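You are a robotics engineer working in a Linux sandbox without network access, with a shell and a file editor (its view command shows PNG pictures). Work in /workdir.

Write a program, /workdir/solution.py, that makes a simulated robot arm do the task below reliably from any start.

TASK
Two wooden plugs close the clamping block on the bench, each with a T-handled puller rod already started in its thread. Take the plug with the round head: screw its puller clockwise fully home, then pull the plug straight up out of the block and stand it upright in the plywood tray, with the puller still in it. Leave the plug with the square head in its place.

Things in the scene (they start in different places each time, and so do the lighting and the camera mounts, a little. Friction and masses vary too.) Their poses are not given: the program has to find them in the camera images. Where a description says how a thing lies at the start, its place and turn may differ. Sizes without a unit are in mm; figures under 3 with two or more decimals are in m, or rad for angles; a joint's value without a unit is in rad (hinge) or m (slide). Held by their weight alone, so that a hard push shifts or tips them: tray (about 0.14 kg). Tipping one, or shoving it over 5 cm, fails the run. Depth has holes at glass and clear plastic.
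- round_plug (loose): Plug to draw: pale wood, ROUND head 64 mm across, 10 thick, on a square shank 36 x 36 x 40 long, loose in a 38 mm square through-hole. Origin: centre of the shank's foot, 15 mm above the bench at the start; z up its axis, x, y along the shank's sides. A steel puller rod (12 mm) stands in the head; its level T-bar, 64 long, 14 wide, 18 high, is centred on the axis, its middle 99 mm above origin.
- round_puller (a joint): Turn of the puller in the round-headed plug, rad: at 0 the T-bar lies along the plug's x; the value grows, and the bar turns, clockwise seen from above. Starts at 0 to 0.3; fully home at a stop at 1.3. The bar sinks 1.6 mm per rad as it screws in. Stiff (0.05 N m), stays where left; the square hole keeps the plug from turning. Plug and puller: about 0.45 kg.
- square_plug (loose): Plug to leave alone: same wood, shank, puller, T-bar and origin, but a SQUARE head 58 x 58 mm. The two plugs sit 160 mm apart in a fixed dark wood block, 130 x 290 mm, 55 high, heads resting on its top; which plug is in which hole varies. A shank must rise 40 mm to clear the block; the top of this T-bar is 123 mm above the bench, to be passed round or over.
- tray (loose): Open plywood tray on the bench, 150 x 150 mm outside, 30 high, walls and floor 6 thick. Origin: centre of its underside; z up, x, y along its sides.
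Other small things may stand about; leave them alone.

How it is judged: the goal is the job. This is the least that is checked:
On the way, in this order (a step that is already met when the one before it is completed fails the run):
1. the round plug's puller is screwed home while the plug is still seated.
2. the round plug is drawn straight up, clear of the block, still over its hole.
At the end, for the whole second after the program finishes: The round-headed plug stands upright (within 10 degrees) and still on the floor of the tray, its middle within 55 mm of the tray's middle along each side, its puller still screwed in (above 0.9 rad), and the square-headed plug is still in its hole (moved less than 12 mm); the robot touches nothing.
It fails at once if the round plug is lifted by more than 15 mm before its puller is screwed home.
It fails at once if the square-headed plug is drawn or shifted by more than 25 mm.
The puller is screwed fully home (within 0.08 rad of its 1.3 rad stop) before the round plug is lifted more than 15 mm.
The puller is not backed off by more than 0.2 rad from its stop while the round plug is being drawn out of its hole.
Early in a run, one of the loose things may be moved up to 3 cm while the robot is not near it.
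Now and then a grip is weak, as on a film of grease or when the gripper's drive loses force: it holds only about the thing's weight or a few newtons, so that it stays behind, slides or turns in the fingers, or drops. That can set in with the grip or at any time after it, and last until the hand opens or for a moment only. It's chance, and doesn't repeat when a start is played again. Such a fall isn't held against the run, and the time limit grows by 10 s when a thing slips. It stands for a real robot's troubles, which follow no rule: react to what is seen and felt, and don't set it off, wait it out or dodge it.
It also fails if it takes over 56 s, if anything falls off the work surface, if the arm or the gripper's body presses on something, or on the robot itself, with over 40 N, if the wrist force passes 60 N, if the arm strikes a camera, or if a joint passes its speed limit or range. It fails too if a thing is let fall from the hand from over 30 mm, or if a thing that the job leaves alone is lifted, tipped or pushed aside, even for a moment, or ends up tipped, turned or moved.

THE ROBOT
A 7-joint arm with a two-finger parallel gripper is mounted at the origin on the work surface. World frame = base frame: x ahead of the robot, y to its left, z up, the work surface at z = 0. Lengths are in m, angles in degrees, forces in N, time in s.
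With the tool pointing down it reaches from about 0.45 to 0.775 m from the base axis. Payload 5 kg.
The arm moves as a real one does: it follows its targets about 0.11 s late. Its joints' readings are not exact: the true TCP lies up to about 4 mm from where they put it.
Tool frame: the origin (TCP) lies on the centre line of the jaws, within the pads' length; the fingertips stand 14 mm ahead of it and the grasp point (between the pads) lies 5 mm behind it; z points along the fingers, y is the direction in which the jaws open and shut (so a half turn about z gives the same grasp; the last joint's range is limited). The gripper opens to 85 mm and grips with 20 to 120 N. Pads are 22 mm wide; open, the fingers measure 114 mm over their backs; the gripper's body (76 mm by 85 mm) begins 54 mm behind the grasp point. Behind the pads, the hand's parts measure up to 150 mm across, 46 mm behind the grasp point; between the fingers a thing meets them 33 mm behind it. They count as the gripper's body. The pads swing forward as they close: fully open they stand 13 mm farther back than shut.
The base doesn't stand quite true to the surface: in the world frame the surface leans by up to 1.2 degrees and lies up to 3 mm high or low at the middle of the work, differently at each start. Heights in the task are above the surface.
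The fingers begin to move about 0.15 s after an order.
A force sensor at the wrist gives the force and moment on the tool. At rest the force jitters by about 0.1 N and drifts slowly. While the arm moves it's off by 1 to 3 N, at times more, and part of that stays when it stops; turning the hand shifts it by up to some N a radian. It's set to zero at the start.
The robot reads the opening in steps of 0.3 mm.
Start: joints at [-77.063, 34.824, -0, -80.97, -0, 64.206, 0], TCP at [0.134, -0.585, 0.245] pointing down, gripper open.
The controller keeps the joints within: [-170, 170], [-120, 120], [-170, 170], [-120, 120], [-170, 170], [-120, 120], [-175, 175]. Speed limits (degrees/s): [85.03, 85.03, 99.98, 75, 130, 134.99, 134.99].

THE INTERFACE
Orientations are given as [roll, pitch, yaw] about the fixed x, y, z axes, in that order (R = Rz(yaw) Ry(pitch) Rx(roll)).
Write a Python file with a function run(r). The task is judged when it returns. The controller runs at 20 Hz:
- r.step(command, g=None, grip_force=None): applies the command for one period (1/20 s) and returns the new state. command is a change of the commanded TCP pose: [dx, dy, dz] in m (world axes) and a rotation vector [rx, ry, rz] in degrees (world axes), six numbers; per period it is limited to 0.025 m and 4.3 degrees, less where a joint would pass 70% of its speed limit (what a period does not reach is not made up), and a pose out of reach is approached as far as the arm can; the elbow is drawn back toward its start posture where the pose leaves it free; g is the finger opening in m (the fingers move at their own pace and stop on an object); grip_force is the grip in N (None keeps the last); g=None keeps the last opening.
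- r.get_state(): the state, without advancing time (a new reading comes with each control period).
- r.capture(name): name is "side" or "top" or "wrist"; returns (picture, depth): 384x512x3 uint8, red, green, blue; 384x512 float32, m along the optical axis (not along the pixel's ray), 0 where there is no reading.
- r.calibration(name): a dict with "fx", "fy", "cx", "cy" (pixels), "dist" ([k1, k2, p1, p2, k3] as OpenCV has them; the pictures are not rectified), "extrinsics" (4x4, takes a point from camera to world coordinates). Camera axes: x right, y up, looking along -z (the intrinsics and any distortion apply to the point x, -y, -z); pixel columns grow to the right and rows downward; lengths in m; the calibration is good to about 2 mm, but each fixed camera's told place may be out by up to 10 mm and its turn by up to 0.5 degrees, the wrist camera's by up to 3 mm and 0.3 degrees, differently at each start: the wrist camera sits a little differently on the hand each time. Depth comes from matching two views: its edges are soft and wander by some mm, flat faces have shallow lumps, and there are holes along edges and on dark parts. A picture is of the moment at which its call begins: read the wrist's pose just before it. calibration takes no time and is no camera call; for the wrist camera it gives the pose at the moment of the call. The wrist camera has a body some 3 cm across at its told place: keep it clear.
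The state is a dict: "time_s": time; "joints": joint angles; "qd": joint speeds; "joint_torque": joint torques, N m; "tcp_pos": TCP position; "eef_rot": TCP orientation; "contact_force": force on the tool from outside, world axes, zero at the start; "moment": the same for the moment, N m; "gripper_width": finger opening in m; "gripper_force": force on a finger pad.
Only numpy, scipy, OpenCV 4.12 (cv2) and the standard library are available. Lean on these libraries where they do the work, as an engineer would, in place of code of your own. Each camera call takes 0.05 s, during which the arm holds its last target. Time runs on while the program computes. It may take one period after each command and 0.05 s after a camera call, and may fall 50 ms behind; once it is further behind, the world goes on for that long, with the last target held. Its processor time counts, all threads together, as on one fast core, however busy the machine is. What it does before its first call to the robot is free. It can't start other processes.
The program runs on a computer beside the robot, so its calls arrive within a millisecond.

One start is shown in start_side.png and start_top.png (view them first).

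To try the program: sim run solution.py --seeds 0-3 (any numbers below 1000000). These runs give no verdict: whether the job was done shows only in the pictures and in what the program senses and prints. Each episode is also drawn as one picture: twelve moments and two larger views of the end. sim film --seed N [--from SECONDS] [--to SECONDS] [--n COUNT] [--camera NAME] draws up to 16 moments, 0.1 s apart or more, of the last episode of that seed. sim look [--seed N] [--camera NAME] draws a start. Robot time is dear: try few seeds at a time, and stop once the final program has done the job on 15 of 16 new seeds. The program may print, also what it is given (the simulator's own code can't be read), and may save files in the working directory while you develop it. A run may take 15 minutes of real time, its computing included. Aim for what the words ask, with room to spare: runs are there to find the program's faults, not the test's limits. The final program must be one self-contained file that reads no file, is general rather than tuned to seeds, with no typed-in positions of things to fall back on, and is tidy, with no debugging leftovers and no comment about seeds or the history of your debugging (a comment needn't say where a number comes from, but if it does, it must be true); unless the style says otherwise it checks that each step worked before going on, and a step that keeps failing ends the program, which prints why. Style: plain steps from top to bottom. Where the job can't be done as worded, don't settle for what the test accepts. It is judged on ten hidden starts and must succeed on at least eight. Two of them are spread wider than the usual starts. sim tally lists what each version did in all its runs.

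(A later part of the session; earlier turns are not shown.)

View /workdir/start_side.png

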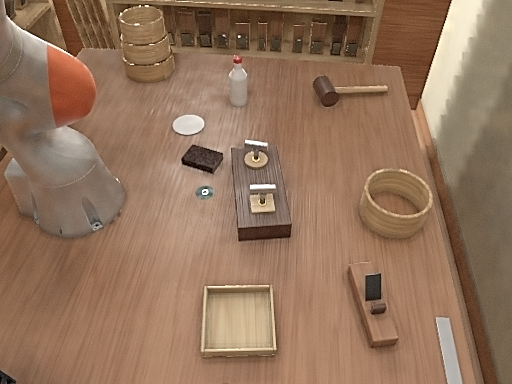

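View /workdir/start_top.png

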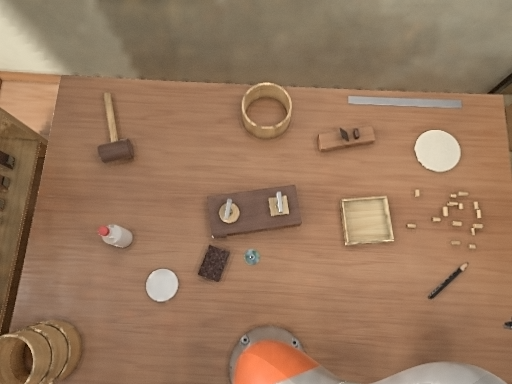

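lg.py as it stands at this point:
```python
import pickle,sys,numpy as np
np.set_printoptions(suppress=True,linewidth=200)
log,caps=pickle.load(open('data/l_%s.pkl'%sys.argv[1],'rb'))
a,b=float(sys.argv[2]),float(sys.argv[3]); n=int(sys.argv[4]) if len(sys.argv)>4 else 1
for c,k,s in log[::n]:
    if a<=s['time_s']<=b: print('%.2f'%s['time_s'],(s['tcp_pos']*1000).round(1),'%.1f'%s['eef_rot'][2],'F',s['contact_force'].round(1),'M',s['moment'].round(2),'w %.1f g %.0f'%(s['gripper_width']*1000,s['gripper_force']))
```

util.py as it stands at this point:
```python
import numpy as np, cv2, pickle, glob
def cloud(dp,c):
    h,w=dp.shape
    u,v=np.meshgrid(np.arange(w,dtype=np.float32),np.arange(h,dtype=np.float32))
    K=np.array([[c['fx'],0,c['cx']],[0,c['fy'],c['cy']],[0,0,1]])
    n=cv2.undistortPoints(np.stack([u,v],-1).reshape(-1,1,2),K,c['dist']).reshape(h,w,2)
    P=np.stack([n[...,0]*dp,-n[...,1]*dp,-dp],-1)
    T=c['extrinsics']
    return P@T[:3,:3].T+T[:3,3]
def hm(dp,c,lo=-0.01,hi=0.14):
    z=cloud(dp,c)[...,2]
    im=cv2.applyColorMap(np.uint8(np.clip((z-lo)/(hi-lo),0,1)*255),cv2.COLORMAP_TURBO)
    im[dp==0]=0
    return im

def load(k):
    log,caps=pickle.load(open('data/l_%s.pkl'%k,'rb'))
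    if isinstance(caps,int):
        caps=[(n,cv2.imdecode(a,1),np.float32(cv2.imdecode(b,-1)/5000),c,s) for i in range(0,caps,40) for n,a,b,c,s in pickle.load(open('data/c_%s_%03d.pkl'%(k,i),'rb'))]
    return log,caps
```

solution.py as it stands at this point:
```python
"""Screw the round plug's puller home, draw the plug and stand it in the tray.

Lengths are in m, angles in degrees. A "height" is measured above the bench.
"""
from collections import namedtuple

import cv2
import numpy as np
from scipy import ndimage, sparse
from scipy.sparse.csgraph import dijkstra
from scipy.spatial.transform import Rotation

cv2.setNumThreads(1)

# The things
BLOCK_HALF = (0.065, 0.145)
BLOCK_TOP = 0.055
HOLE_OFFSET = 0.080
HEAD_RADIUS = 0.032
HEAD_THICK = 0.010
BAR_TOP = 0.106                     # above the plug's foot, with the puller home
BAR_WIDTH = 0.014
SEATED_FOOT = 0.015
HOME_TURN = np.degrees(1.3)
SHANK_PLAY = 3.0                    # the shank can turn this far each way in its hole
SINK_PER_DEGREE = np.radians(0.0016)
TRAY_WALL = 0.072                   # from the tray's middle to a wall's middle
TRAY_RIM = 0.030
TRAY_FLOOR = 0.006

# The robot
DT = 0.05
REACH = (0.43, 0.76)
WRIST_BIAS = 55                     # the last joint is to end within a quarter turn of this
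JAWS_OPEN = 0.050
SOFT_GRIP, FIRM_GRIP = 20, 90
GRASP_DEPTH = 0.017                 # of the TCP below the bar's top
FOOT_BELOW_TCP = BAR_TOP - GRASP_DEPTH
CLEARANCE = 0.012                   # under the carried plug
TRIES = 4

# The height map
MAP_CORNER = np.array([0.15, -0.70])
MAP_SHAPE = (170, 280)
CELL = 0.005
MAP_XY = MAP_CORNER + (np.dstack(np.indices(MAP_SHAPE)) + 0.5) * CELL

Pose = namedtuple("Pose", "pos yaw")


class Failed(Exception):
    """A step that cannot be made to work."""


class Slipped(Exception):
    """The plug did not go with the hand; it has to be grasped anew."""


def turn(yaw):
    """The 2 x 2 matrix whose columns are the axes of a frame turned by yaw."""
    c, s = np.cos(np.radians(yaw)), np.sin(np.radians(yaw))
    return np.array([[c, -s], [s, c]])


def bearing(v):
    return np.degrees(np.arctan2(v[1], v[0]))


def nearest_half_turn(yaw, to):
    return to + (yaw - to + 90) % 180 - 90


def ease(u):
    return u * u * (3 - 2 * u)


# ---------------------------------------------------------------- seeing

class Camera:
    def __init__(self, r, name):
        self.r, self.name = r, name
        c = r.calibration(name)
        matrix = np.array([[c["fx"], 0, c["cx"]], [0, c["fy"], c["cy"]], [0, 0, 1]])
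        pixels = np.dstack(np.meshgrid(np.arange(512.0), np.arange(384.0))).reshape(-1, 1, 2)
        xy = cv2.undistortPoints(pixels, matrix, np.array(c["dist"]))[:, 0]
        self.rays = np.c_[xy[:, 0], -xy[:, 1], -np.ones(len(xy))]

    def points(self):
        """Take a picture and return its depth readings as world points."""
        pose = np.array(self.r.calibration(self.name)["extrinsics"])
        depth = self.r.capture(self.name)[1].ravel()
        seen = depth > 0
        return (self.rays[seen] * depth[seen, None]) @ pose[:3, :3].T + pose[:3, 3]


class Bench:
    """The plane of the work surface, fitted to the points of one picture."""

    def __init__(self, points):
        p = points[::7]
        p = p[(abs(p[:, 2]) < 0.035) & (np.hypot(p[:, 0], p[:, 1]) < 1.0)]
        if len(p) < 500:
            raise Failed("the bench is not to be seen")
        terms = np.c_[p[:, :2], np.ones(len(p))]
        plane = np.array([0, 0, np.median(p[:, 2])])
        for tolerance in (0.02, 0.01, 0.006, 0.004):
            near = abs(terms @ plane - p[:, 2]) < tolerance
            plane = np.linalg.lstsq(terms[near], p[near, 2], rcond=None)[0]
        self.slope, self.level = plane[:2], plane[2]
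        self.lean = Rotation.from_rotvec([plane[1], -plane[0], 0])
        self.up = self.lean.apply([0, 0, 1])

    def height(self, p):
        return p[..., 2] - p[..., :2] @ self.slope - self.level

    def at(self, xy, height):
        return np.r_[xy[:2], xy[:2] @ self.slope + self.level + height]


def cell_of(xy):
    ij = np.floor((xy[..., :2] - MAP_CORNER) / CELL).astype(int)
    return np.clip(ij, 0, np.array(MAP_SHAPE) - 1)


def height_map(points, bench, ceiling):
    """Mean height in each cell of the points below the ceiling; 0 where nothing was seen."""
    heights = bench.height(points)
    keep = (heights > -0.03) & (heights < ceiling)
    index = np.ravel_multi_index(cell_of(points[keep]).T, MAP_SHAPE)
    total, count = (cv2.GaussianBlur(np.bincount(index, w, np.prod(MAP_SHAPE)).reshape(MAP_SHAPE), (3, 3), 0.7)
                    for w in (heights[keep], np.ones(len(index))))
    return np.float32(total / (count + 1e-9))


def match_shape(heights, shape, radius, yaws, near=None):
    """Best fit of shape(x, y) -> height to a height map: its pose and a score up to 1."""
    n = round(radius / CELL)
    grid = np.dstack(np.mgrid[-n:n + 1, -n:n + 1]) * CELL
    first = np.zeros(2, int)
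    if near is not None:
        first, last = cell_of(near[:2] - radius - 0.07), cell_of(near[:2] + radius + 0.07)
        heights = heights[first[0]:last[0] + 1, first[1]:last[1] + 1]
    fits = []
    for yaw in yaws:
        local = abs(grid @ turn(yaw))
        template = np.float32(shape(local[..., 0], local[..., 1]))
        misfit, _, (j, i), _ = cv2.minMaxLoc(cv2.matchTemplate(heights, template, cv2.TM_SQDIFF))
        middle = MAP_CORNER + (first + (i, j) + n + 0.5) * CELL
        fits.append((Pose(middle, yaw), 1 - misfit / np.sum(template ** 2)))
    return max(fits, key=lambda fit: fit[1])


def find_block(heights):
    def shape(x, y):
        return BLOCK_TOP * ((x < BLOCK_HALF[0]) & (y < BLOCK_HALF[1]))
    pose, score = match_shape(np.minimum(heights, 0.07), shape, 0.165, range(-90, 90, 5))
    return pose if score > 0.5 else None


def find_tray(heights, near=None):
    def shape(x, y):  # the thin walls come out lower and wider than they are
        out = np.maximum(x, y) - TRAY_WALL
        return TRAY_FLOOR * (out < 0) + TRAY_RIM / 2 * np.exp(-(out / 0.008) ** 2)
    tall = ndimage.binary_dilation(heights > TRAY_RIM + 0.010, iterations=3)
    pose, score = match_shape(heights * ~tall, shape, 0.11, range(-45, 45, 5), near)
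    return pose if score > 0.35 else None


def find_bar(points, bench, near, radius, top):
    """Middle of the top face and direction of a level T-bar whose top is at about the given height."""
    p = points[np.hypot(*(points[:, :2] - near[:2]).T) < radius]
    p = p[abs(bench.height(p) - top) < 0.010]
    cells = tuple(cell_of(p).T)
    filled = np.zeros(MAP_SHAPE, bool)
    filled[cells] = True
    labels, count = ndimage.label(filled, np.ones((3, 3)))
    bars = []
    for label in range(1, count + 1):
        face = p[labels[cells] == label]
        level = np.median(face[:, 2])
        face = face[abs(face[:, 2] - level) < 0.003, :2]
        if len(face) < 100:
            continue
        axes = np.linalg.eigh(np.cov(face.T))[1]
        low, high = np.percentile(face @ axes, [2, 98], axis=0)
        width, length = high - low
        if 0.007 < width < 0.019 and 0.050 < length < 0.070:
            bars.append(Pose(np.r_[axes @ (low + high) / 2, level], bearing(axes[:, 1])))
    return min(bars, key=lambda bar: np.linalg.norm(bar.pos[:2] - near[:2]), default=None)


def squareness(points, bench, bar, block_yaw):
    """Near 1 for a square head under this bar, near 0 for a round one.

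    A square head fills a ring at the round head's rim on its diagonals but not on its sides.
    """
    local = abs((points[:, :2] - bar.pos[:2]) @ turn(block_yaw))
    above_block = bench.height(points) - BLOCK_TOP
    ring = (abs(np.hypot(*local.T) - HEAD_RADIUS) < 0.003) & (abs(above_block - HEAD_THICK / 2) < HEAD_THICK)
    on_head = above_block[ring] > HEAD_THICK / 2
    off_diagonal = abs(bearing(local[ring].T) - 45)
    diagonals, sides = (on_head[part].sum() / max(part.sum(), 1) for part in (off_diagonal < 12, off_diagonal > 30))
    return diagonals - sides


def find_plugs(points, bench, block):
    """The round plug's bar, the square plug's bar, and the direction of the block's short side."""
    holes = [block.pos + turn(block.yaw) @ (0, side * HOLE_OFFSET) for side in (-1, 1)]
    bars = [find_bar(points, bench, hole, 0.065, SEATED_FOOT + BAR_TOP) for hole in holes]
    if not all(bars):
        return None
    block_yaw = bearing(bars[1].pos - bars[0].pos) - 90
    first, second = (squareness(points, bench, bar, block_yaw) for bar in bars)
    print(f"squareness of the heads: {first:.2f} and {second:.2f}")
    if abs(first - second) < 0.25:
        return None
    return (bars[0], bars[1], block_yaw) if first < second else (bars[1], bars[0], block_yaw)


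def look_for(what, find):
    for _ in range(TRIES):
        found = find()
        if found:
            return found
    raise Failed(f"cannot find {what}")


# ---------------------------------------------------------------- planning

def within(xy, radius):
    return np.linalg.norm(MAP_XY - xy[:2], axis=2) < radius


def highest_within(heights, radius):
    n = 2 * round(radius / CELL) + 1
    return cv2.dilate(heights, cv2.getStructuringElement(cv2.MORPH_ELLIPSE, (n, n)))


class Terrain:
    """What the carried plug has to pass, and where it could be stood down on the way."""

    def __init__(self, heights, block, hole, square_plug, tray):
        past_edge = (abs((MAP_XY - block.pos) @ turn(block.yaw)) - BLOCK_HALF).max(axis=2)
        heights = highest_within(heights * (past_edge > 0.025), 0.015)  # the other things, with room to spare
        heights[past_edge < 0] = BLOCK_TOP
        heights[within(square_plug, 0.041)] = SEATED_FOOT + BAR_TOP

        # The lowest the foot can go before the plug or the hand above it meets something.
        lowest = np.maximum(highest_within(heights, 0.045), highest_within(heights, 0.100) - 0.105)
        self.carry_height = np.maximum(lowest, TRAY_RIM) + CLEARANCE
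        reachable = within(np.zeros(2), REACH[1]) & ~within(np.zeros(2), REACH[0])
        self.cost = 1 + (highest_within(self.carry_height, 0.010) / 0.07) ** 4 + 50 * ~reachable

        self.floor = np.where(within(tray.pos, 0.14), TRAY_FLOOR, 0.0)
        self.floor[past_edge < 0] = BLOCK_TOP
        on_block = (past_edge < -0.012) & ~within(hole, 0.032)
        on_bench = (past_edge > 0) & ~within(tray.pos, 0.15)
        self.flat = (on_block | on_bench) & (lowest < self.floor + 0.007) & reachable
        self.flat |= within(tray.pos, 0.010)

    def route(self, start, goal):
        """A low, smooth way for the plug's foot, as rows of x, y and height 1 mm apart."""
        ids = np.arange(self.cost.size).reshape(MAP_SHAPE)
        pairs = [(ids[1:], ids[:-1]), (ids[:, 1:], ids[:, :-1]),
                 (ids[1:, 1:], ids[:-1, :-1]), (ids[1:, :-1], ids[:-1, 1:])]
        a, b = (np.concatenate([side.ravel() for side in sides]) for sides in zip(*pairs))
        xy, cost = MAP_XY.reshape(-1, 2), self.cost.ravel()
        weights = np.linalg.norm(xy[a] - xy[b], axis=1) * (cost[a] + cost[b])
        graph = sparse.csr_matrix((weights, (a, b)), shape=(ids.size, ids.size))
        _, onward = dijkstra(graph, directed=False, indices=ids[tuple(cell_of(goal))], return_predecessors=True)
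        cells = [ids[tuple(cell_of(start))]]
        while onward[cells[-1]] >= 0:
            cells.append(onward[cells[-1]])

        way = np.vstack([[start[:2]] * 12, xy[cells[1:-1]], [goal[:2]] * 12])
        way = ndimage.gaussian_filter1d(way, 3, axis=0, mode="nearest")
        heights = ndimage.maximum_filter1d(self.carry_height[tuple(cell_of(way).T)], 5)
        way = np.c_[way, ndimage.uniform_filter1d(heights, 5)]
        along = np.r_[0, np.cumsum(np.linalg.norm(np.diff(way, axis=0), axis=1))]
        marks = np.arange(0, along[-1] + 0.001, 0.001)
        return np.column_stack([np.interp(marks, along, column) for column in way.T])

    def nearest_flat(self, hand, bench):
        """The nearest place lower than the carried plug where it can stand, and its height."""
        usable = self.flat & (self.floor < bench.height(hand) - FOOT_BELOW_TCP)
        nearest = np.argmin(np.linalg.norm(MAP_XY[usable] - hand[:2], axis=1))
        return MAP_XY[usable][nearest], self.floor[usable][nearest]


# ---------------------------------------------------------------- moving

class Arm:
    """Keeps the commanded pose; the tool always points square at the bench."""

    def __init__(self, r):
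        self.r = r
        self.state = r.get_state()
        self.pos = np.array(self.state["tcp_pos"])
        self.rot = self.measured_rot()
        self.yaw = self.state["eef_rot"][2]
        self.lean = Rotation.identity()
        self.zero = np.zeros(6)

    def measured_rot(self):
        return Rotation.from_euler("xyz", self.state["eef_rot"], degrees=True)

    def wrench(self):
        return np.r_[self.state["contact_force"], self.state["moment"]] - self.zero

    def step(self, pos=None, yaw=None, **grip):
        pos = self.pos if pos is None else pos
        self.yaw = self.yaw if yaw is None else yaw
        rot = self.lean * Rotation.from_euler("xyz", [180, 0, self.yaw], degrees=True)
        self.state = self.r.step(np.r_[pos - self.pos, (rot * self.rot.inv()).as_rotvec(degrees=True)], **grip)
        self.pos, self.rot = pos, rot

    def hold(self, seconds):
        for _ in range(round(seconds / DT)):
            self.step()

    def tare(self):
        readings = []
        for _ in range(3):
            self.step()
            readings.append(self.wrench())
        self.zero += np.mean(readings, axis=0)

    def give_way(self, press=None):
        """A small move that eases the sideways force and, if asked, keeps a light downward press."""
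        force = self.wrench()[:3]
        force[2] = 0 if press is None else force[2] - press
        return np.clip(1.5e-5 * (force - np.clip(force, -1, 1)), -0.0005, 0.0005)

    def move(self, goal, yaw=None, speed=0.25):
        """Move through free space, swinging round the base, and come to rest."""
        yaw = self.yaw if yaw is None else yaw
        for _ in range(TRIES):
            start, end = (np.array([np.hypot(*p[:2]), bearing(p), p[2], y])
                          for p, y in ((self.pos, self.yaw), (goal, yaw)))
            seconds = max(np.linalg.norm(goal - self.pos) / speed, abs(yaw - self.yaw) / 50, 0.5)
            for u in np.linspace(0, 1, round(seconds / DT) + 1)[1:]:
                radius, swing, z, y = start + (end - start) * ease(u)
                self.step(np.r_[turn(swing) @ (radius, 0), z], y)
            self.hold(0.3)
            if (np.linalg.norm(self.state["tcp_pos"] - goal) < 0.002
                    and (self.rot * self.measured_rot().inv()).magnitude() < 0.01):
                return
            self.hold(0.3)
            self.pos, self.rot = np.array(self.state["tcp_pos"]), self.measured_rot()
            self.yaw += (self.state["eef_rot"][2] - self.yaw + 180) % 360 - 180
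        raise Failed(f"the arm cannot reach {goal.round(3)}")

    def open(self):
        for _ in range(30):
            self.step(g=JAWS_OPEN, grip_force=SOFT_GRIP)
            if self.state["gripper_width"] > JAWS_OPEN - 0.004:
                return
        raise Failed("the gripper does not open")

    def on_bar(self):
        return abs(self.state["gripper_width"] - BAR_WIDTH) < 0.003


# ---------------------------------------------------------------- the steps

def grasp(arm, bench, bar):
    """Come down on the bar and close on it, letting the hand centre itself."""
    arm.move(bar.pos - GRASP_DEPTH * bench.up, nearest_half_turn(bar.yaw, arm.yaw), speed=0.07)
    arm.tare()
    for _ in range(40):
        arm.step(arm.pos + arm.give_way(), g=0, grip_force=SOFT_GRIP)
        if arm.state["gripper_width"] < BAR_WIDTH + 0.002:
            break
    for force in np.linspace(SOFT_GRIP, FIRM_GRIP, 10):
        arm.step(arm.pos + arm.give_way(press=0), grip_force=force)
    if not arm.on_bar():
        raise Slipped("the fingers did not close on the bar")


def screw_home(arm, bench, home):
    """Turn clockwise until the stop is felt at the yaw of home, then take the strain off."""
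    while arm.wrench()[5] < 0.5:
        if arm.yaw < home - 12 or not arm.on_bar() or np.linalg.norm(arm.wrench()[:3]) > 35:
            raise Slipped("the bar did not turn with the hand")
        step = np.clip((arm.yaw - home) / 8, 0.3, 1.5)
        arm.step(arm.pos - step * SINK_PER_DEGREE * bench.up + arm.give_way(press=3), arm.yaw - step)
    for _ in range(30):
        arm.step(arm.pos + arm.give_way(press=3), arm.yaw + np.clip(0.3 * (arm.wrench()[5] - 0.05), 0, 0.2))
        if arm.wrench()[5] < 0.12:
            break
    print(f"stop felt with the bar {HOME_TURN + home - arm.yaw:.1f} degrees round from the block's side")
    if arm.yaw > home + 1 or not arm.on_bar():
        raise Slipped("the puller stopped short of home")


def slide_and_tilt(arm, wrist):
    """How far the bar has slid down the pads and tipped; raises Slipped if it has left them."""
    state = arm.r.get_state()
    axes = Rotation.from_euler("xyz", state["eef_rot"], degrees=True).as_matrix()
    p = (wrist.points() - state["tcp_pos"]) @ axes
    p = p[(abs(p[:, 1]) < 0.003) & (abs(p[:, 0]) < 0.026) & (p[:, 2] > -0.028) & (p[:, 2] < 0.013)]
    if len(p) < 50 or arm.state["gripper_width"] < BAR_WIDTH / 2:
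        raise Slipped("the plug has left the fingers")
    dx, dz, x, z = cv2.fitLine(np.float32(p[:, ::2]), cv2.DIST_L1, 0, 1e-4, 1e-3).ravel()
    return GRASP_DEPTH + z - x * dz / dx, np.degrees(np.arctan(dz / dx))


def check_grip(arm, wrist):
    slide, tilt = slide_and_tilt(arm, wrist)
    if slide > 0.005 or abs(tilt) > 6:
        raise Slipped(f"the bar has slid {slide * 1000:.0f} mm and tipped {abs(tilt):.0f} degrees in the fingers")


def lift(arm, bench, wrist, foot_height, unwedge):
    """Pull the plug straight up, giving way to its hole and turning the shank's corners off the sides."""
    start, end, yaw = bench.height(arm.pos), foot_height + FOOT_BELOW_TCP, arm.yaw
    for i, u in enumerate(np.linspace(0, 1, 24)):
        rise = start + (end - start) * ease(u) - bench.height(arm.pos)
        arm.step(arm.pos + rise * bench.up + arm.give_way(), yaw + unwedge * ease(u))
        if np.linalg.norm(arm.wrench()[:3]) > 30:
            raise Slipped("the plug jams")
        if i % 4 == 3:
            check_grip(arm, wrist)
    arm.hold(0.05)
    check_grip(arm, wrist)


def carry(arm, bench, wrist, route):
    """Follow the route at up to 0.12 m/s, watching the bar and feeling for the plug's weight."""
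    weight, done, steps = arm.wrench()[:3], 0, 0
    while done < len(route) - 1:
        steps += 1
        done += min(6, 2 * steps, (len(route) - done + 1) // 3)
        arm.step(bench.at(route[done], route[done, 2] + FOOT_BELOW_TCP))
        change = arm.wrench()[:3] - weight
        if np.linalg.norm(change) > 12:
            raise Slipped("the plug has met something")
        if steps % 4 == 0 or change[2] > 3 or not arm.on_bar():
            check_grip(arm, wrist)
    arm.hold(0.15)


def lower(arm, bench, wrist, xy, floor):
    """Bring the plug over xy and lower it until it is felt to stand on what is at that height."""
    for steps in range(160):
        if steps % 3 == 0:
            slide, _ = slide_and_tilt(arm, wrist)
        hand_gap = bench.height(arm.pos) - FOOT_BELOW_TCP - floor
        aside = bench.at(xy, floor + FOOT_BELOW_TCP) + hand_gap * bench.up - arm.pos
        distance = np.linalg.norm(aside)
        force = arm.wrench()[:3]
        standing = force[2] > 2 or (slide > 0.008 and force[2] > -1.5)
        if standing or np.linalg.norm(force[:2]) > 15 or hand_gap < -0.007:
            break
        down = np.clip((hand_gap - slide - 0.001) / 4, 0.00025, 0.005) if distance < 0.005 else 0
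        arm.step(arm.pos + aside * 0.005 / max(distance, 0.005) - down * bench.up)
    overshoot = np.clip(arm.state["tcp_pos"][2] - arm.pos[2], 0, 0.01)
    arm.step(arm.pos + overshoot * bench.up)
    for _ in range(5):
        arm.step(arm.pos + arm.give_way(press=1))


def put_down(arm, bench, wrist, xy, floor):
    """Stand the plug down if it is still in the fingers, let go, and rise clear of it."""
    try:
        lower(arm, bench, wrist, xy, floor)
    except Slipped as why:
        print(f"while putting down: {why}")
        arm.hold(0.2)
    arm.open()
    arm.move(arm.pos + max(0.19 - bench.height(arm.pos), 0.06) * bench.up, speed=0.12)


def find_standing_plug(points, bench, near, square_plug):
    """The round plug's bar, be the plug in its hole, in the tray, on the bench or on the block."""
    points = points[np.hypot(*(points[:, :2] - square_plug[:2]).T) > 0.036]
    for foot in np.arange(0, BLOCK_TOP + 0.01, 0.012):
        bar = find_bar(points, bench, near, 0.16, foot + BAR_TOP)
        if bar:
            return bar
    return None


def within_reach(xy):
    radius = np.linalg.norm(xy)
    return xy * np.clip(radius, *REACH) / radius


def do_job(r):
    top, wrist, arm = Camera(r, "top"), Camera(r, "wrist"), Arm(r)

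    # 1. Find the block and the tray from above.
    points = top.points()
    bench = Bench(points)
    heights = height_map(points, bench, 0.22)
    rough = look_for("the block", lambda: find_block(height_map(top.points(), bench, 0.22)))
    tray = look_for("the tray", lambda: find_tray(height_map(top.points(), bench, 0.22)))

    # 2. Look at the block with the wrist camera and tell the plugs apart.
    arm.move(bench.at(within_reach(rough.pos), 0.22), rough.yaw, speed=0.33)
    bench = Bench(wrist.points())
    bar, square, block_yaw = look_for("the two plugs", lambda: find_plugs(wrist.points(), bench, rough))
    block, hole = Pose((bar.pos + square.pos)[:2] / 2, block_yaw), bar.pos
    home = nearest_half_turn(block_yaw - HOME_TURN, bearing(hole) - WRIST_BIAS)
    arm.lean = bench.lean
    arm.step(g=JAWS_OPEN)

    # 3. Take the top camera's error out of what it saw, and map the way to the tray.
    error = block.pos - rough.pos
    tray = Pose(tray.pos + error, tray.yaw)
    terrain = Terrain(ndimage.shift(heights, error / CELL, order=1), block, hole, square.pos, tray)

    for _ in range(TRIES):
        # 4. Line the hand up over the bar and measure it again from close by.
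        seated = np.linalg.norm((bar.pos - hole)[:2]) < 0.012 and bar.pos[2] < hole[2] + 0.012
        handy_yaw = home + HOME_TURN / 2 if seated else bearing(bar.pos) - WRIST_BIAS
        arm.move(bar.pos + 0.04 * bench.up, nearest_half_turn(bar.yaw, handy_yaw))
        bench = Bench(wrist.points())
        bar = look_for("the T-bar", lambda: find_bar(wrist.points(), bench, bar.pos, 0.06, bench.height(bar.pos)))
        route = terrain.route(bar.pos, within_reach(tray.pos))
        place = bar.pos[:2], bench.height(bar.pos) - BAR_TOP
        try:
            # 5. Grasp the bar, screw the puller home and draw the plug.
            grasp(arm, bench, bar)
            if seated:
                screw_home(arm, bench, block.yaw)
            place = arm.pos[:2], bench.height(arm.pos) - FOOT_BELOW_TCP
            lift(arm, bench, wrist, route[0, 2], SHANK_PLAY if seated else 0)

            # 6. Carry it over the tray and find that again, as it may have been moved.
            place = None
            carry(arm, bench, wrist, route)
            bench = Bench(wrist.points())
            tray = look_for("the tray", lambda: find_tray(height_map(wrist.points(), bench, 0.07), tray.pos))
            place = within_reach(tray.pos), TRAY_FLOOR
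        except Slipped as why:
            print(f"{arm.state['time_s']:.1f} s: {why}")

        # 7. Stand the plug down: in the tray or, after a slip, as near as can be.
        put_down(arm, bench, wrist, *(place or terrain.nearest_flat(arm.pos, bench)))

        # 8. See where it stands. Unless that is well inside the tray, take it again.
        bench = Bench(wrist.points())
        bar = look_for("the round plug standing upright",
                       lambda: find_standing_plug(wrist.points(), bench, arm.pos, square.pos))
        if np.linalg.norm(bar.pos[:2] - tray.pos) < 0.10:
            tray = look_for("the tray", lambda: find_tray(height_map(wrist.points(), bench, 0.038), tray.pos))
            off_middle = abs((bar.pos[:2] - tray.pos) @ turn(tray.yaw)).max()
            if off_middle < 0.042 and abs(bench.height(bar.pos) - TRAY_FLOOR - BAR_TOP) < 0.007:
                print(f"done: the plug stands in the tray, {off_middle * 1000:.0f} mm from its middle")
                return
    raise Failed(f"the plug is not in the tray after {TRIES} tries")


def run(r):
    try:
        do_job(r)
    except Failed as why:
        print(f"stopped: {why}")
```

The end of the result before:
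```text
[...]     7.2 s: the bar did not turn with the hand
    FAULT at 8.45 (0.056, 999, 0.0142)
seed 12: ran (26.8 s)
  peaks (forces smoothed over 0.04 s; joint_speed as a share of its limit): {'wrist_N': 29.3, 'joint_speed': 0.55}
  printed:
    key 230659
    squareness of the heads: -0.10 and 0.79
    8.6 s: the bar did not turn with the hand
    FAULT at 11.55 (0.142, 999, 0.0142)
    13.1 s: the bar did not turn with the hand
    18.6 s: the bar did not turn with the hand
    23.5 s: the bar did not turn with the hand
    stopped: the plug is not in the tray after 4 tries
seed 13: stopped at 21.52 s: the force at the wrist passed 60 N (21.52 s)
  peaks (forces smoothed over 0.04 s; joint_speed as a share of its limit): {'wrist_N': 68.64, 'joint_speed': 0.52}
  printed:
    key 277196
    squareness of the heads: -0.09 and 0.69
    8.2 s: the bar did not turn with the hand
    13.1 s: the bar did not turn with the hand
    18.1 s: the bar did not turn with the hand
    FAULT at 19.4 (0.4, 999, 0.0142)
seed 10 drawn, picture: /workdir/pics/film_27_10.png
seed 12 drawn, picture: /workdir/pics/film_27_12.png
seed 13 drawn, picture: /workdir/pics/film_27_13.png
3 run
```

```bash
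cd /workdir; grep -n "screw_home(" solution.py; ls -la data/l_282498.pkl data/l_230659.pkl; python3 lg.py 230659 6.8 14.5 2; sim film --seed 10 --from 7 --to 10.5 --n 12 --camera wrist
```

```text
380:def screw_home(arm, bench, home):
526:                screw_home(arm, bench, block.yaw)
-rw-r--r-- 1 agent agent 296463 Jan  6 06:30 data/l_230659.pkl
-rw-r--r-- 1 agent agent 121282 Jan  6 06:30 data/l_282498.pkl
6.80 [536.7  56.7 110.2] -42.9 F [-5.6 -4.1  5. ] M [-0.73  0.89 -0.  ] w 14.3 g 2
6.90 [536.7  56.7 110.2] -42.9 F [ 0.6 -0.2 -1.2] M [ 0.03 -0.08 -0.01] w 13.5 g 27
7.00 [536.7  56.7 110.2] -43.0 F [ 0.7 -0.1 -0.6] M [ 0.05 -0.09 -0.  ] w 13.2 g 44
7.10 [536.7  56.7 110.3] -42.9 F [ 0.3 -0.1  0.7] M [ 0.04 -0.03 -0.01] w 13.2 g 59
7.20 [536.7  56.7 110.3] -42.9 F [ 0.1 -0.1  1.8] M [ 0.03  0.03 -0.01] w 12.9 g 74
7.30 [536.7  56.7 110.3] -42.9 F [-0.2 -0.1  2.7] M [ 0.03  0.08 -0.  ] w 12.6 g 89
7.40 [536.7  56.7 110.3] -43.1 F [ 0.  -0.2  2.5] M [0.01 0.07 0.04] w 12.6 g 89
7.50 [536.7  56.7 110.3] -43.6 F [-0.2 -0.5  2.6] M [-0.03  0.1   0.04] w 12.6 g 89
7.60 [536.6  56.6 110.3] -44.2 F [-0.5 -0.9  3.1] M [-0.09  0.15  0.04] w 12.6 g 89
7.70 [536.7  56.7 110.3] -44.8 F [-0.3 -0.7  3.1] M [-0.06  0.12  0.05] w 12.6 g 89
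7.80 [536.7  56.7 110.3] -45.4 F [-0.6 -0.5  3.4] M [-0.07  0.14  0.05] w 12.6 g 89
7.90 [536.6  56.6 110.3] -46.0 F [-0.8 -1.   3.4] M [-0.11  0.17  0.04] w 12.6 g 89
8.00 [536.6  56.6 110.3] -46.6 F [-1.1 -1.2  3.7] M [-0.17  0.22  0.04] w 12.6 g 89
8.10 [536.6  56.6 110.2] -47.2 F [-1.6 -1.4  4.1] M [-0.21  0.27  0.05] w 12.6 g 89
8.20 [536.6  56.6 110.2] -47.8 F [-1.3 -1.6  4.1] M [-0.25  0.3   0.04] w 12.6 g 89
8.30 [536.6  56.5 110.2] -48.4 F [-1.6 -1.9  4.3] M [-0.28  0.31  0.04] w 12.6 g 89
8.40 [536.5  56.6 110.2] -49.0 F [-1.8 -1.9  4.5] M [-0.3   0.33  0.04] w 12.6 g 89
8.50 [536.5  56.5 110.1] -49.6 F [-1.7 -1.8  4.2] M [-0.32  0.34  0.04] w 12.6 g 89
8.65 [536.5  56.5 110.2] -50.3 F [-1.7 -1.9  3.9] M [-0.34  0.33  0.05] w 12.6 g 89
8.75 [536.5  56.5 110.2] -50.4 F [-1.1 -1.5  0.9] M [-0.3   0.24  0.05] w 12.6 g 89
8.85 [536.4  56.4 110.2] -50.5 F [-0.9 -2.2  0.6] M [-0.42  0.19  0.04] w 12.6 g 89
8.95 [536.4  56.4 110.2] -50.5 F [-0.9 -2.   0.5] M [-0.38  0.17  0.03] w 12.6 g 89
9.05 [536.4  56.4 110.2] -50.5 F [-0.8 -1.6  0.3] M [-0.32  0.16  0.04] w 12.6 g 89
9.15 [536.5  56.5 110.2] -50.5 F [ 0.1 -0.2  0.2] M [0.01 0.01 0.  ] w 25.8 g 0
9.25 [536.5  56.6 110.2] -50.5 F [-0.1 -0.1  0.2] M [ 0.02  0.   -0.01] w 40.8 g 0
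9.35 [536.5  56.5 110.2] -50.5 F [ 0.  -0.1 -0.4] M [ 0.02  0.01 -0.  ] w 49.9 g 0
9.45 [536.3  56.6 112.6] -50.4 F [-0.  -0.2 -1.7] M [ 0.02  0.01 -0.  ] w 49.9 g 0
9.55 [536.2  56.6 121.4] -50.5 F [ 0.3 -0.7 -1.2] M [ 0.02  0.01 -0.  ] w 49.9 g 0
9.65 [536.   56.8 135.8] -50.4 F [ 0.   0.6 -0.5] M [ 0.02  0.01 -0.  ] w 49.9 g 0
9.75 [535.8  57.  153.2] -50.5 F [ 0.8 -0.2  0.1] M [ 0.02  0.01 -0.  ] w 49.9 g 0
9.85 [535.7  57.2 170.5] -50.5 F [-0.7  0.1  0.6] M [ 0.02  0.01 -0.01] w 49.9 g 0
9.95 [535.5  57.3 184.8] -50.4 F [ 0.1 -0.1  1.9] M [ 0.01 -0.    0.  ] w 49.9 g 0
10.05 [535.4  57.4 193. ] -50.4 F [ 0.4 -0.8  1.6] M [ 0.02  0.02 -0.  ] w 49.9 g 0
10.15 [535.2  57.3 195. ] -50.5 F [-0.2 -0.1  0.2] M [ 0.02  0.02 -0.01] w 49.9 g 0
10.25 [535.1  57.3 195.2] -50.4 F [ 0.1 -0.2 -0. ] M [ 0.01  0.01 -0.  ] w 49.9 g 0
10.45 [535.2  57.3 195.2] -50.5 F [ 0.  -0.2  0.3] M [ 0.01  0.01 -0.  ] w 49.9 g 0
10.55 [535.2  57.5 193.2] -50.5 F [ 0.1 -0.4  1.7] M [ 0.02  0.   -0.01] w 49.9 g 0
10.65 [534.9  58.  185.8] -50.8 F [-0.6 -0.2  0.8] M [ 0.01  0.01 -0.  ] w 49.9 g 0
10.75 [534.5  58.7 174.9] -51.1 F [-0.1 -1.2 -0. ] M [ 0.03  0.01 -0.01] w 49.9 g 0
10.85 [534.   59.4 164.1] -51.4 F [ 0.1 -0.2 -1.1] M [ 0.03  0.01 -0.01] w 49.9 g 0
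10.95 [533.7  59.9 157.2] -51.6 F [-0.2  0.4 -1. ] M [ 0.03  0.01 -0.01] w 49.9 g 0
11.05 [533.6  60.  155.5] -51.7 F [ 0.  -0.2 -0.2] M [ 0.02  0.01 -0.01] w 49.9 g 0
11.15 [533.7  60.  155.3] -51.7 F [-0.1 -0.1 -0.1] M [ 0.02  0.01 -0.01] w 49.9 g 0
11.35 [533.7  59.9 155.3] -51.7 F [-0.1 -0.1  0.3] M [ 0.02  0.01 -0.  ] w 49.9 g 0
11.45 [533.8  60.  154.1] -51.6 F [-0.2 -0.3  0.9] M [ 0.03  0.01 -0.  ] w 49.9 g 0
11.55 [534.   59.8 149.3] -51.5 F [-0.2 -0.3  1.2] M [ 0.02 -0.   -0.  ] w 49.9 g 0
11.65 [534.2  59.6 141.5] -51.3 F [ 0.1 -0.5  0.9] M [0.01 0.01 0.  ] w 49.9 g 0
11.75 [534.4  59.4 131.7] -51.0 F [-0.9  0.5  0. ] M [ 0.02 -0.   -0.01] w 44.2 g 0
11.85 [534.7  59.1 121.7] -50.7 F [-0.3 -0.1 -1. ] M [ 0.02  0.01 -0.01] w 29.3 g 0
11.95 [534.9  58.9 112.9] -50.5 F [-0.2 -0.1 -0.4] M [ 0.    0.02 -0.  ] w 14.9 g 0
12.05 [534.9  58.6 106.6] -50.3 F [-1.5 -1.5  0.7] M [-0.21  0.31  0.  ] w 14.3 g 1
12.15 [534.9  58.6 104. ] -50.2 F [-1.5 -1.4  1.5] M [-0.21  0.32 -0.  ] w 14.3 g 1
12.25 [535.   58.5 103.7] -50.2 F [-2.3 -2.1  2.5] M [-0.34  0.44 -0.  ] w 14.3 g 1
12.35 [535.   58.5 103.7] -50.2 F [-2.4 -2.2  3.1] M [-0.39  0.49 -0.  ] w 14.3 g 2
12.45 [535.1  58.5 103.7] -50.2 F [-2.4 -2.3  3.1] M [-0.38  0.49 -0.01] w 14.3 g 2
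12.55 [535.   58.5 103.7] -50.2 F [-2.5 -2.2  3.1] M [-0.37  0.49 -0.01] w 14.3 g 2
12.65 [535.   58.5 103.7] -50.2 F [-2.5 -2.2  3.1] M [-0.37  0.5  -0.  ] w 14.3 g 2
12.75 [535.1  58.5 103.7] -50.2 F [-2.1 -2.1  2.9] M [-0.36  0.44  0.  ] w 14.3 g 1
12.85 [535.   58.5 103.7] -50.2 F [-2.4 -2.1  3. ] M [-0.36  0.47  0.  ] w 14.3 g 1
12.95 [535.1  58.5 103.7] -50.2 F [-2.3 -2.1  3. ] M [-0.34  0.47 -0.  ] w 14.3 g 1
13.05 [535.   58.6 103.7] -50.2 F [-2.2 -2.   3. ] M [-0.34  0.47 -0.  ] w 14.3 g 1
13.20 [535.   58.5 103.6] -50.4 F [-2.2 -1.9  3.2] M [-0.29  0.47  0.01] w 14.3 g 1
13.30 [534.9  58.7 102.2] -50.5 F [-1.6 -1.3  1.6] M [-0.25  0.3   0.01] w 14.3 g 1
13.45 [534.9  58.7 100.2] -50.5 F [-1.6 -1.3  2. ] M [-0.21  0.32  0.01] w 14.3 g 1
13.60 [534.9  58.6  98.5] -50.5 F [-1.5 -1.3  1.8] M [-0.2  0.3  0. ] w 14.3 g 1
13.70 [534.9  58.7  97.3] -50.5 F [-1.8 -1.6  1.1] M [-0.2   0.27  0.01] w 14.3 g 1
13.80 [534.9  58.6  97.7] -50.5 F [-1.3 -1.2 -1.1] M [-0.17  0.21  0.01] w 14.3 g 1
13.90 [534.9  58.7  97.8] -50.5 F [-1.4 -1.3 -1.1] M [-0.2   0.22  0.01] w 14.3 g 1
14.00 [534.9  58.7  97.7] -50.5 F [-1.6 -1.4  0.9] M [-0.23  0.28  0.01] w 14.3 g 1
14.10 [534.9  58.7  97.7] -50.5 F [-1.7 -1.4  1.7] M [-0.24  0.34  0.01] w 14.3 g 1
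14.20 [535.1  58.7  97.7] -50.5 F [-0.1 -0.1  0.2] M [ 0.02  0.   -0.  ] w 27.6 g 0
14.30 [535.   58.7  97.7] -50.5 F [-0.1 -0.1  0.2] M [ 0.02  0.   -0.  ] w 42.5 g 0
14.40 [535.   58.7  97.7] -50.5 F [-0.2 -0.2 -0.3] M [ 0.03  0.   -0.01] w 49.9 g 0
14.50 [534.8  58.8  99.8] -50.5 F [-0.3  0.2 -1.5] M [ 0.02  0.   -0.  ] w 49.9 g 0
picture: /workdir/pics/part_1_10.png
```

```bash
cd /workdir; python3 lg.py 282498 10.2 11; python3 lg.py 277196 21.3 22
python3 - <<'E'
s=open('solution.py').read()
s=s.replace("screw_home(arm, bench, block.yaw)","screw_home(arm, bench, home)")
if 'centre itself."""\n    arm.open()' not in s: s=s.replace('centre itself."""\n','centre itself."""\n    arm.open()\n')
open('solution.py','w').write(s)
E
grep -n -A3 "^def grasp\|  screw_home(" solution.py
mk(){ cat solution.py wrap.txt > test.py; sed "s/@@/$1/" fault.txt >> test.py; }
mk "{282498:(0.056,999,0.0142),230659:(0.142,999,0.0142),277196:(0.40,999,0.0142)}"; sim run test.py --seeds 10,12,13
```

```text
10.20 [492.1  32.6 161.6] -29.4 F [-0.  -0.7  0.9] M [ 0.01 -0.01  0.02] w 14.1 g 0
10.25 [492.1  32.6 159.7] -29.4 F [-0.5 -1.2  1.2] M [ 0.   -0.01  0.02] w 14.1 g 0
10.30 [492.2  32.6 156.9] -29.5 F [-0.  -0.7  1.2] M [ 0.   -0.01  0.03] w 14.1 g 0
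10.35 [492.2  32.6 153.3] -29.5 F [ 0.5 -0.8  0.2] M [ 0.01 -0.02  0.02] w 14.1 g 0
10.40 [492.1  32.7 149. ] -29.6 F [ 1.1 -0.7  0.3] M [ 0.   -0.02  0.02] w 14.1 g 0
10.45 [492.1  32.7 144.3] -29.6 F [ 0.5 -1.5 -0.5] M [ 0.01 -0.02  0.02] w 14.1 g 0
10.50 [492.1  32.8 139.3] -29.7 F [ 0.5 -1.5  2.5] M [-0.08  0.02  0.02] w 14.1 g 2
21.30 [468.8 157.7 154.8] -20.4 F [ 0.9 -0.2  0.2] M [-0.   -0.01  0.01] w 14.1 g 0
21.35 [468.7 157.7 150.5] -20.4 F [ 0.7 -0.8  0.2] M [-0.   -0.    0.01] w 14.1 g 0
21.40 [468.7 157.7 145.8] -20.4 F [ 0.  -1.6  0.7] M [ 0.   -0.    0.02] w 14.1 g 0
21.45 [468.8 157.8 140.8] -20.4 F [ 0.4 -0.7 -0.3] M [-0.   -0.01  0.02] w 14.1 g 0
21.50 [469.2 158.1 136.1] -20.4 F [-6.2 -1.  93.4] M [0.84 1.33 0.03] w 14.1 g 48
366:def grasp(arm, bench, bar):
367-    """Come down on the bar and close on it, letting the hand centre itself."""
368-    arm.open()
369-    arm.move(bar.pos - GRASP_DEPTH * bench.up, nearest_half_turn(bar.yaw, arm.yaw), speed=0.07)
--
527:                screw_home(arm, bench, home)
528-            place = arm.pos[:2], bench.height(arm.pos) - FOOT_BELOW_TCP
529-            lift(arm, bench, wrist, route[0, 2], SHANK_PLAY if seated else 0)
530-
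seed 10: ran (16.3 s)
  peaks (forces smoothed over 0.04 s; joint_speed as a share of its limit): {'wrist_N': 8.33, 'joint_speed': 0.51}
  printed:
    key 282498
    squareness of the heads: -0.07 and 0.70
    stop felt with the bar 78.2 degrees round from the block's side
    FAULT at 12.85 (0.056, 999, 0.0142)
    13.2 s: the bar has slid 12 mm and tipped 0 degrees in the fingers
    stopped: cannot find the round plug standing upright
seed 12: ran (17.71 s, 0.11 s of it while the program computed)
  peaks (forces smoothed over 0.04 s; joint_speed as a share of its limit): {'wrist_N': 9.04, 'joint_speed': 0.54}
  printed:
    key 230659
    squareness of the heads: -0.02 and 0.80
    stop felt with the bar 78.2 degrees round from the block's side
    FAULT at 14.2 (0.142, 999, 0.0142)
    14.5 s: the bar has slid 13 mm and tipped 3 degrees in the fingers
    stopped: cannot find the round plug standing upright
seed 13: ran (20.4 s, 0.05 s of it while the program computed)
  peaks (forces smoothed over 0.04 s; joint_speed as a share of its limit): {'wrist_N': 7.07, 'joint_speed': 0.52}
  printed:
    key 277196
    squareness of the heads: -0.07 and 0.73
    stop felt with the bar 78.2 degrees round from the block's side
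    FAULT at 16.95 (0.4, 999, 0.0142)
    17.2 s: the bar has slid 13 mm and tipped 0 degrees in the fingers
    stopped: cannot find the round plug standing upright
seed 10 drawn, picture: /workdir/pics/film_30_10.png
seed 12 drawn, picture: /workdir/pics/film_30_12.png
seed 13 drawn, picture: /workdir/pics/film_30_13.png
3 run
```

```bash
cd /workdir; python3 - <<'E'
from util import *
cs=[load(k)[1][-1] for k in (282498,230659,277196)]
cv2.imwrite('a.png',np.vstack([np.hstack([c[1][...,::-1] for c in cs]),np.hstack([hm(c[2],c[3],-0.01,0.18) for c in cs]),np.hstack([cv2.resize(cv2.imread('pics/film_30_%d.png'%k)[450:675,900:],(512,384)) for k in (10,12,13)])]))
E
```

View /workdir/a.png

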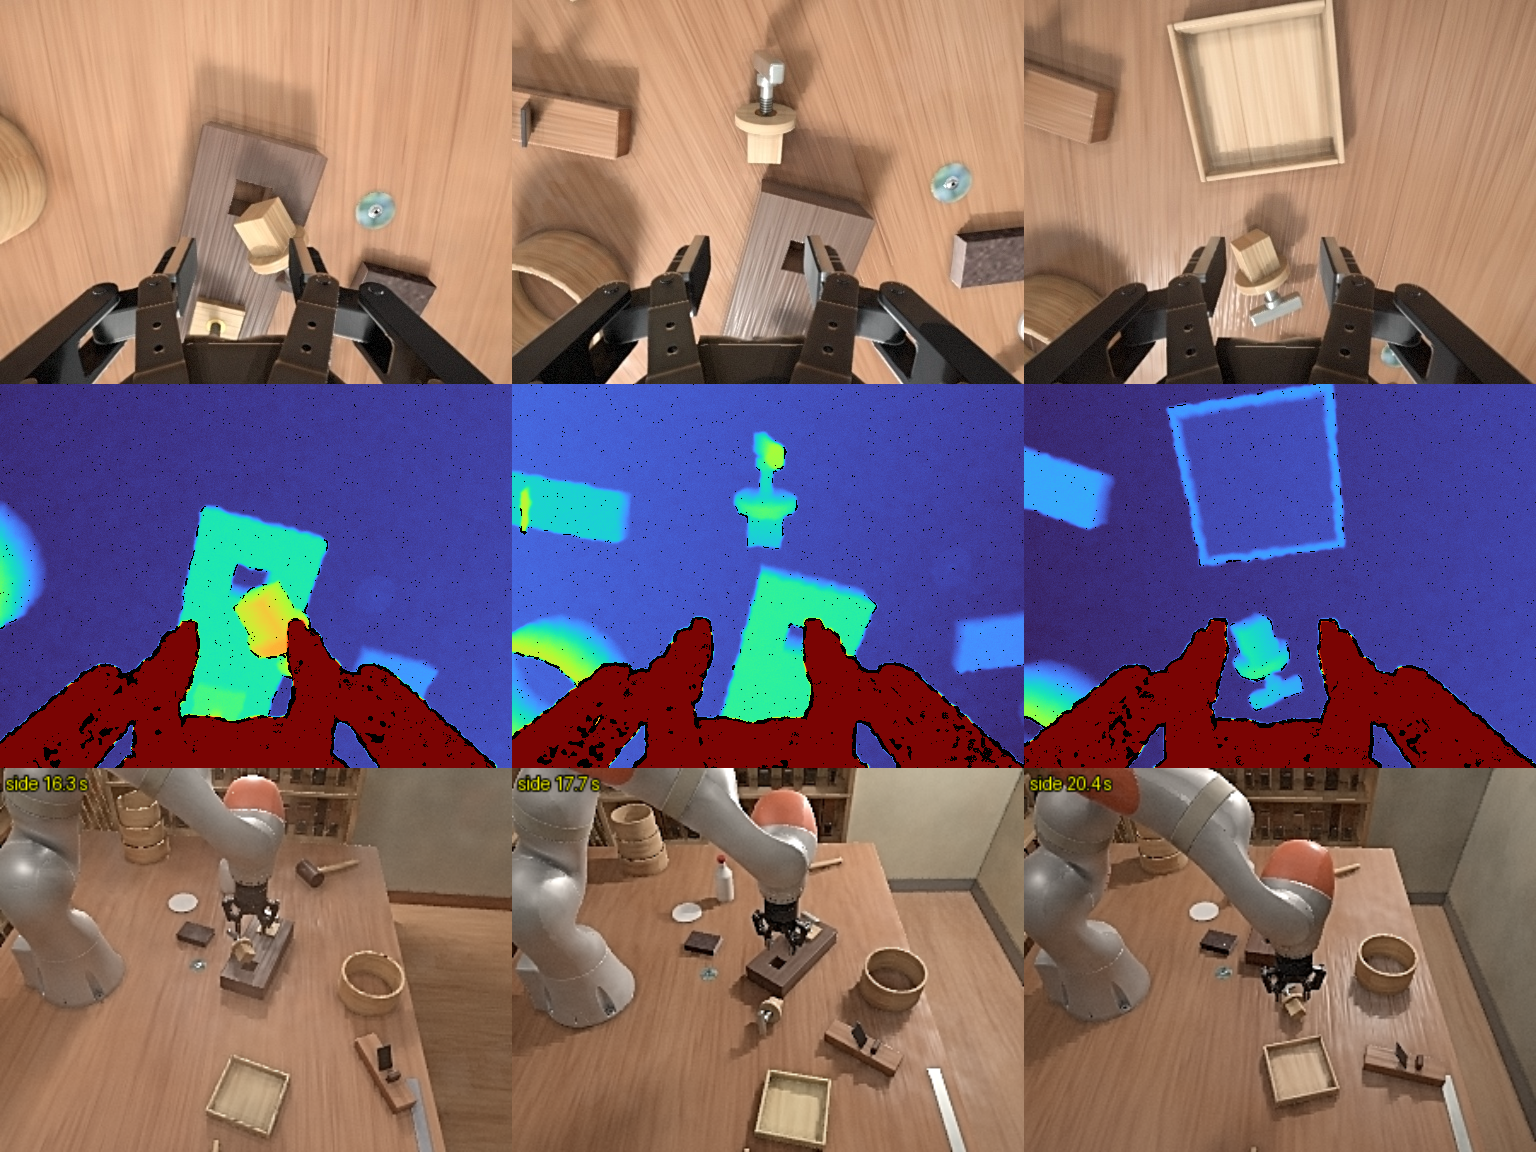

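```bash
cd /workdir; python3 - <<'E'
s=open('solution.py').read()
def rep(a,b):
    global s
    assert s.count(a)==1,a
    s=s.replace(a,b)
a=s.index('def lower(');b=s.index('def find_standing_plug')
s=s[:a]+'''def regrip(arm, bench, sink, open_periods):
    """Take a fresh hold, opening so briefly that a plug standing on an edge has no time to topple."""
    for _ in range(open_periods):
        arm.step(g=2 * BAR_WIDTH, grip_force=SOFT_GRIP)
    arm.step(arm.pos - sink * bench.up, g=0)
    arm.hold(0.25)
    arm.step(grip_force=FIRM_GRIP)
    arm.hold(0.2)


def bring_over(arm, bench, wrist, xy):
    """Move the held plug over xy, first getting it back up if it has sagged onto something."""
    level, regrips, test_lift = bench.height(arm.pos), 0, 0.005
    for _ in range(20):
        aside = bench.at(xy, bench.height(arm.pos)) - arm.pos
        distance = np.linalg.norm(aside)
        if distance < 0.005 or regrips == TRIES:
            return
        slide, _ = slide_and_tilt(arm, wrist)
        if level - bench.height(arm.pos) + slide < CLEARANCE - 0.004:
            for _ in range(3):
                arm.step(arm.pos + aside * min(1 / 3, 0.005 / distance))
            continue
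        arm.step(arm.pos + test_lift * bench.up)
        arm.hold(0.2)
        stayed_behind = abs(slide_and_tilt(arm, wrist)[0] - slide - test_lift) < 0.002
        if stayed_behind:
            print("the plug stays behind: gripping it afresh")
            regrips += 1
            regrip(arm, bench, test_lift, regrips)


def lower(arm, bench, wrist, floor):
    """Lower the plug until it is felt to stand on what is at that height."""
    for steps in range(160):
        if steps % 3 == 0:
            slide, _ = slide_and_tilt(arm, wrist)
        hand_gap = bench.height(arm.pos) - FOOT_BELOW_TCP - floor
        force = arm.wrench()[:3]
        standing = force[2] > 2 or (slide > 0.008 and hand_gap - slide < 0.003 and force[2] > -1.5)
        if standing or np.linalg.norm(force[:2]) > 15 or hand_gap < -0.007:
            break
        arm.step(arm.pos - np.clip((hand_gap - slide - 0.002) / 4, 0.00025, 0.005) * bench.up)
    overshoot = np.clip(arm.state["tcp_pos"][2] - arm.pos[2], 0, 0.01)
    arm.step(arm.pos + overshoot * bench.up)
    for _ in range(5):
        arm.step(arm.pos + arm.give_way(press=1))


def put_down(arm, bench, wrist, xy, floor):
    """Stand the plug at xy if it is still in the fingers, let go, and rise clear of it."""
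    try:
        bring_over(arm, bench, wrist, xy)
        lower(arm, bench, wrist, floor)
    except Slipped as why:
        print(f"while putting down: {why}")
        arm.hold(0.2)
    arm.open()
    arm.move(arm.pos + max(0.19 - bench.height(arm.pos), 0.06) * bench.up, speed=0.12)


'''+s[b:]
open('solution.py','w').write(s)
E
sed -i 's/or 0)>0.03/or 0)>0.02/' fault.txt
mk(){ cat solution.py wrap.txt > test.py; sed "s/@@/$1/" fault.txt >> test.py; }
mk "{282498:(0.056,999,0.0138),230659:(0.142,2,0.0142),277196:(0.40,999,0.01395)}"; sim run test.py --seeds 10,12,13;  python3 lg.py 282498 12.8 15 2; python3 lg.py 277196 16.9 19 2
```

```text
seed 10: ran (22.65 s)
  peaks (forces smoothed over 0.04 s; joint_speed as a share of its limit): {'wrist_N': 8.33, 'joint_speed': 0.51}
  printed:
    key 282498
    squareness of the heads: -0.07 and 0.70
    stop felt with the bar 78.2 degrees round from the block's side
    FAULT at 12.85 (0.056, 999, 0.0138)
    done: the plug stands in the tray, 6 mm from its middle
seed 12: ran (33.2 s)
  peaks (forces smoothed over 0.04 s; joint_speed as a share of its limit): {'wrist_N': 8.87, 'joint_speed': 0.55}
  printed:
    key 230659
    squareness of the heads: -0.10 and 0.79
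    stop felt with the bar 78.2 degrees round from the block's side
    FAULT at 14.15 (0.142, 2, 0.0142)
    14.4 s: the bar has slid 13 mm and tipped 7 degrees in the fingers
    done: the plug stands in the tray, 4 mm from its middle
seed 13: ran (23.7 s)
  peaks (forces smoothed over 0.04 s; joint_speed as a share of its limit): {'wrist_N': 16.91, 'joint_speed': 0.52}
  printed:
    key 277196
    squareness of the heads: -0.09 and 0.69
    stop felt with the bar 78.0 degrees round from the block's side
    FAULT at 16.95 (0.4, 999, 0.01395)
    17.4 s: the bar has slid 12 mm and tipped 5 degrees in the fingers
    the plug stays behind: gripping it afresh
    done: the plug stands in the tray, 26 mm from its middle
seed 10 drawn, picture: /workdir/pics/film_33_10.png
seed 12 drawn, picture: /workdir/pics/film_33_12.png
seed 13 drawn, picture: /workdir/pics/film_33_13.png
3 run
12.80 [490.7  29.7 156.4] -91.3 F [ 0.2  0.3 -4.5] M [-0.02 -0.02 -0.  ] w 12.9 g 88
12.95 [491.   29.7 156.5] -91.2 F [ 0.2  1.9 -4.6] M [ 0.13 -0.01 -0.  ] w 12.9 g 88
13.05 [491.9  24.8 156.5] -91.2 F [-0.2  2.1 -4.7] M [ 0.12 -0.05 -0.01] w 13.8 g 13
13.20 [492.3  12.4 156.4] -91.2 F [-0.6  2.1 -4.6] M [ 0.11 -0.02 -0.  ] w 13.8 g 12
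13.30 [492.4   1.7 156.3] -91.2 F [ 0.3  0.1 -4.4] M [-0.   -0.02 -0.01] w 13.8 g 12
13.45 [492.4 -11.6 156.2] -91.2 F [ 0.1  1.4 -4.6] M [ 0.11 -0.01 -0.01] w 13.8 g 12
13.55 [492.4 -22.2 156.1] -91.2 F [ 0.4  0.3 -4.4] M [-0.   -0.02 -0.  ] w 13.8 g 12
13.70 [492.4 -35.5 156. ] -91.2 F [-0.2  2.1 -4.8] M [ 0.11 -0.01 -0.01] w 13.8 g 12
13.80 [492.4 -46.2 155.9] -91.2 F [-0.2 -0.1 -5.3] M [-0.   -0.02 -0.  ] w 13.8 g 12
13.95 [492.4 -59.6 155.8] -91.2 F [-0.6  2.3 -5.1] M [ 0.12 -0.01 -0.01] w 13.8 g 12
14.05 [492.7 -70.2 155.7] -91.2 F [-0.8  0.6 -5.2] M [-0.01 -0.01 -0.01] w 13.8 g 12
14.20 [493.6 -82.9 154.1] -91.2 F [-0.4  0.7 -3. ] M [ 0.03  0.   -0.01] w 13.8 g 12
14.30 [494.8 -90.7 147.2] -91.2 F [-0.5  1.1 -4. ] M [-0.02  0.01 -0.  ] w 13.8 g 12
14.45 [ 496.8 -100.   137.9] -91.2 F [-0.5  0.9 -3.9] M [ 0.07  0.   -0.  ] w 13.8 g 12
14.55 [ 498.7 -107.9  131.9] -91.2 F [-0.7  1.1 -6.5] M [ 0.06 -0.01 -0.  ] w 13.8 g 12
14.70 [ 501.  -120.4  130.2] -91.2 F [-0.2  2.2 -5.3] M [ 0.11 -0.02 -0.  ] w 13.8 g 12
14.80 [ 502.  -131.1  130.1] -91.2 F [-0.3  0.5 -6.1] M [-0.01 -0.04 -0.01] w 13.8 g 12
14.95 [ 502.4 -144.4  130. ] -91.2 F [ 0.2  2.1 -5. ] M [ 0.11 -0.02 -0.02] w 13.8 g 12
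16.95 [ 532.3 -141.9  131.7] -83.5 F [ 0.9  1.4 -4.4] M [ 0.15 -0.01 -0.01] w 12.6 g 88
17.05 [ 532.4 -152.6  131.7] -83.5 F [ 0.3  0.9 -5.3] M [-0.   -0.01 -0.01] w 12.6 g 88
17.20 [ 532.6 -165.9  131.7] -83.5 F [-0.8  2.3 -4.6] M [0.17 0.09 0.  ] w 14.1 g 2
17.30 [ 533.8 -176.5  131.7] -83.5 F [-0.   0.6 -4.5] M [ 0.02 -0.   -0.01] w 14.1 g 2
17.45 [ 537.  -189.4  131.6] -83.5 F [-3.9 -1.5 -0.7] M [-0.82  0.58  0.06] w 14.1 g 3
17.65 [ 541.2 -198.4  133.4] -83.5 F [-0.3  0.1 -3. ] M [-0.04  0.04 -0.  ] w 14.1 g 2
17.75 [ 541.5 -198.6  136.2] -83.5 F [-0.  -0.2 -3.3] M [-0.03  0.07 -0.  ] w 14.1 g 2
17.90 [ 541.5 -198.6  136.6] -83.5 F [-0.2  0.  -3.8] M [-0.03  0.06  0.  ] w 14.1 g 2
18.00 [ 541.8 -198.8  135. ] -83.5 F [-0.9 -1.8  7.7] M [-0.39  0.26  0.01] w 14.1 g 4
18.10 [ 541.6 -198.6  132.1] -83.5 F [ 1.8 -0.7 -0.7] M [-0.12 -0.19 -0.  ] w 15.5 g 0
18.20 [ 541.7 -198.8  131.9] -83.5 F [ 0.3 -1.5  3.3] M [-0.41  0.04  0.01] w 13.5 g 25
18.30 [ 541.8 -198.9  132. ] -83.5 F [ 0.2 -1.9  6.7] M [-0.48  0.15  0.01] w 11.8 g 93
18.40 [ 541.8 -198.9  132. ] -83.5 F [-0.  -1.8  6.6] M [-0.48  0.15  0.01] w 11.8 g 93
18.55 [ 541.7 -198.8  132.1] -83.5 F [ 0.7 -1.8  1.2] M [-0.44  0.04  0.  ] w 11.8 g 92
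18.65 [ 541.5 -198.6  135.4] -83.5 F [ 0.5 -0.1 -3.4] M [ 0.03 -0.01 -0.  ] w 11.8 g 91
18.75 [ 541.6 -198.6  136.5] -83.5 F [ 0.2  0.2 -4.6] M [ 0.03 -0.   -0.01] w 11.8 g 91
18.95 [ 541.3 -198.5  138.4] -83.5 F [ 0.1  0.2 -5.1] M [ 0.05  0.05 -0.  ] w 11.8 g 91
```

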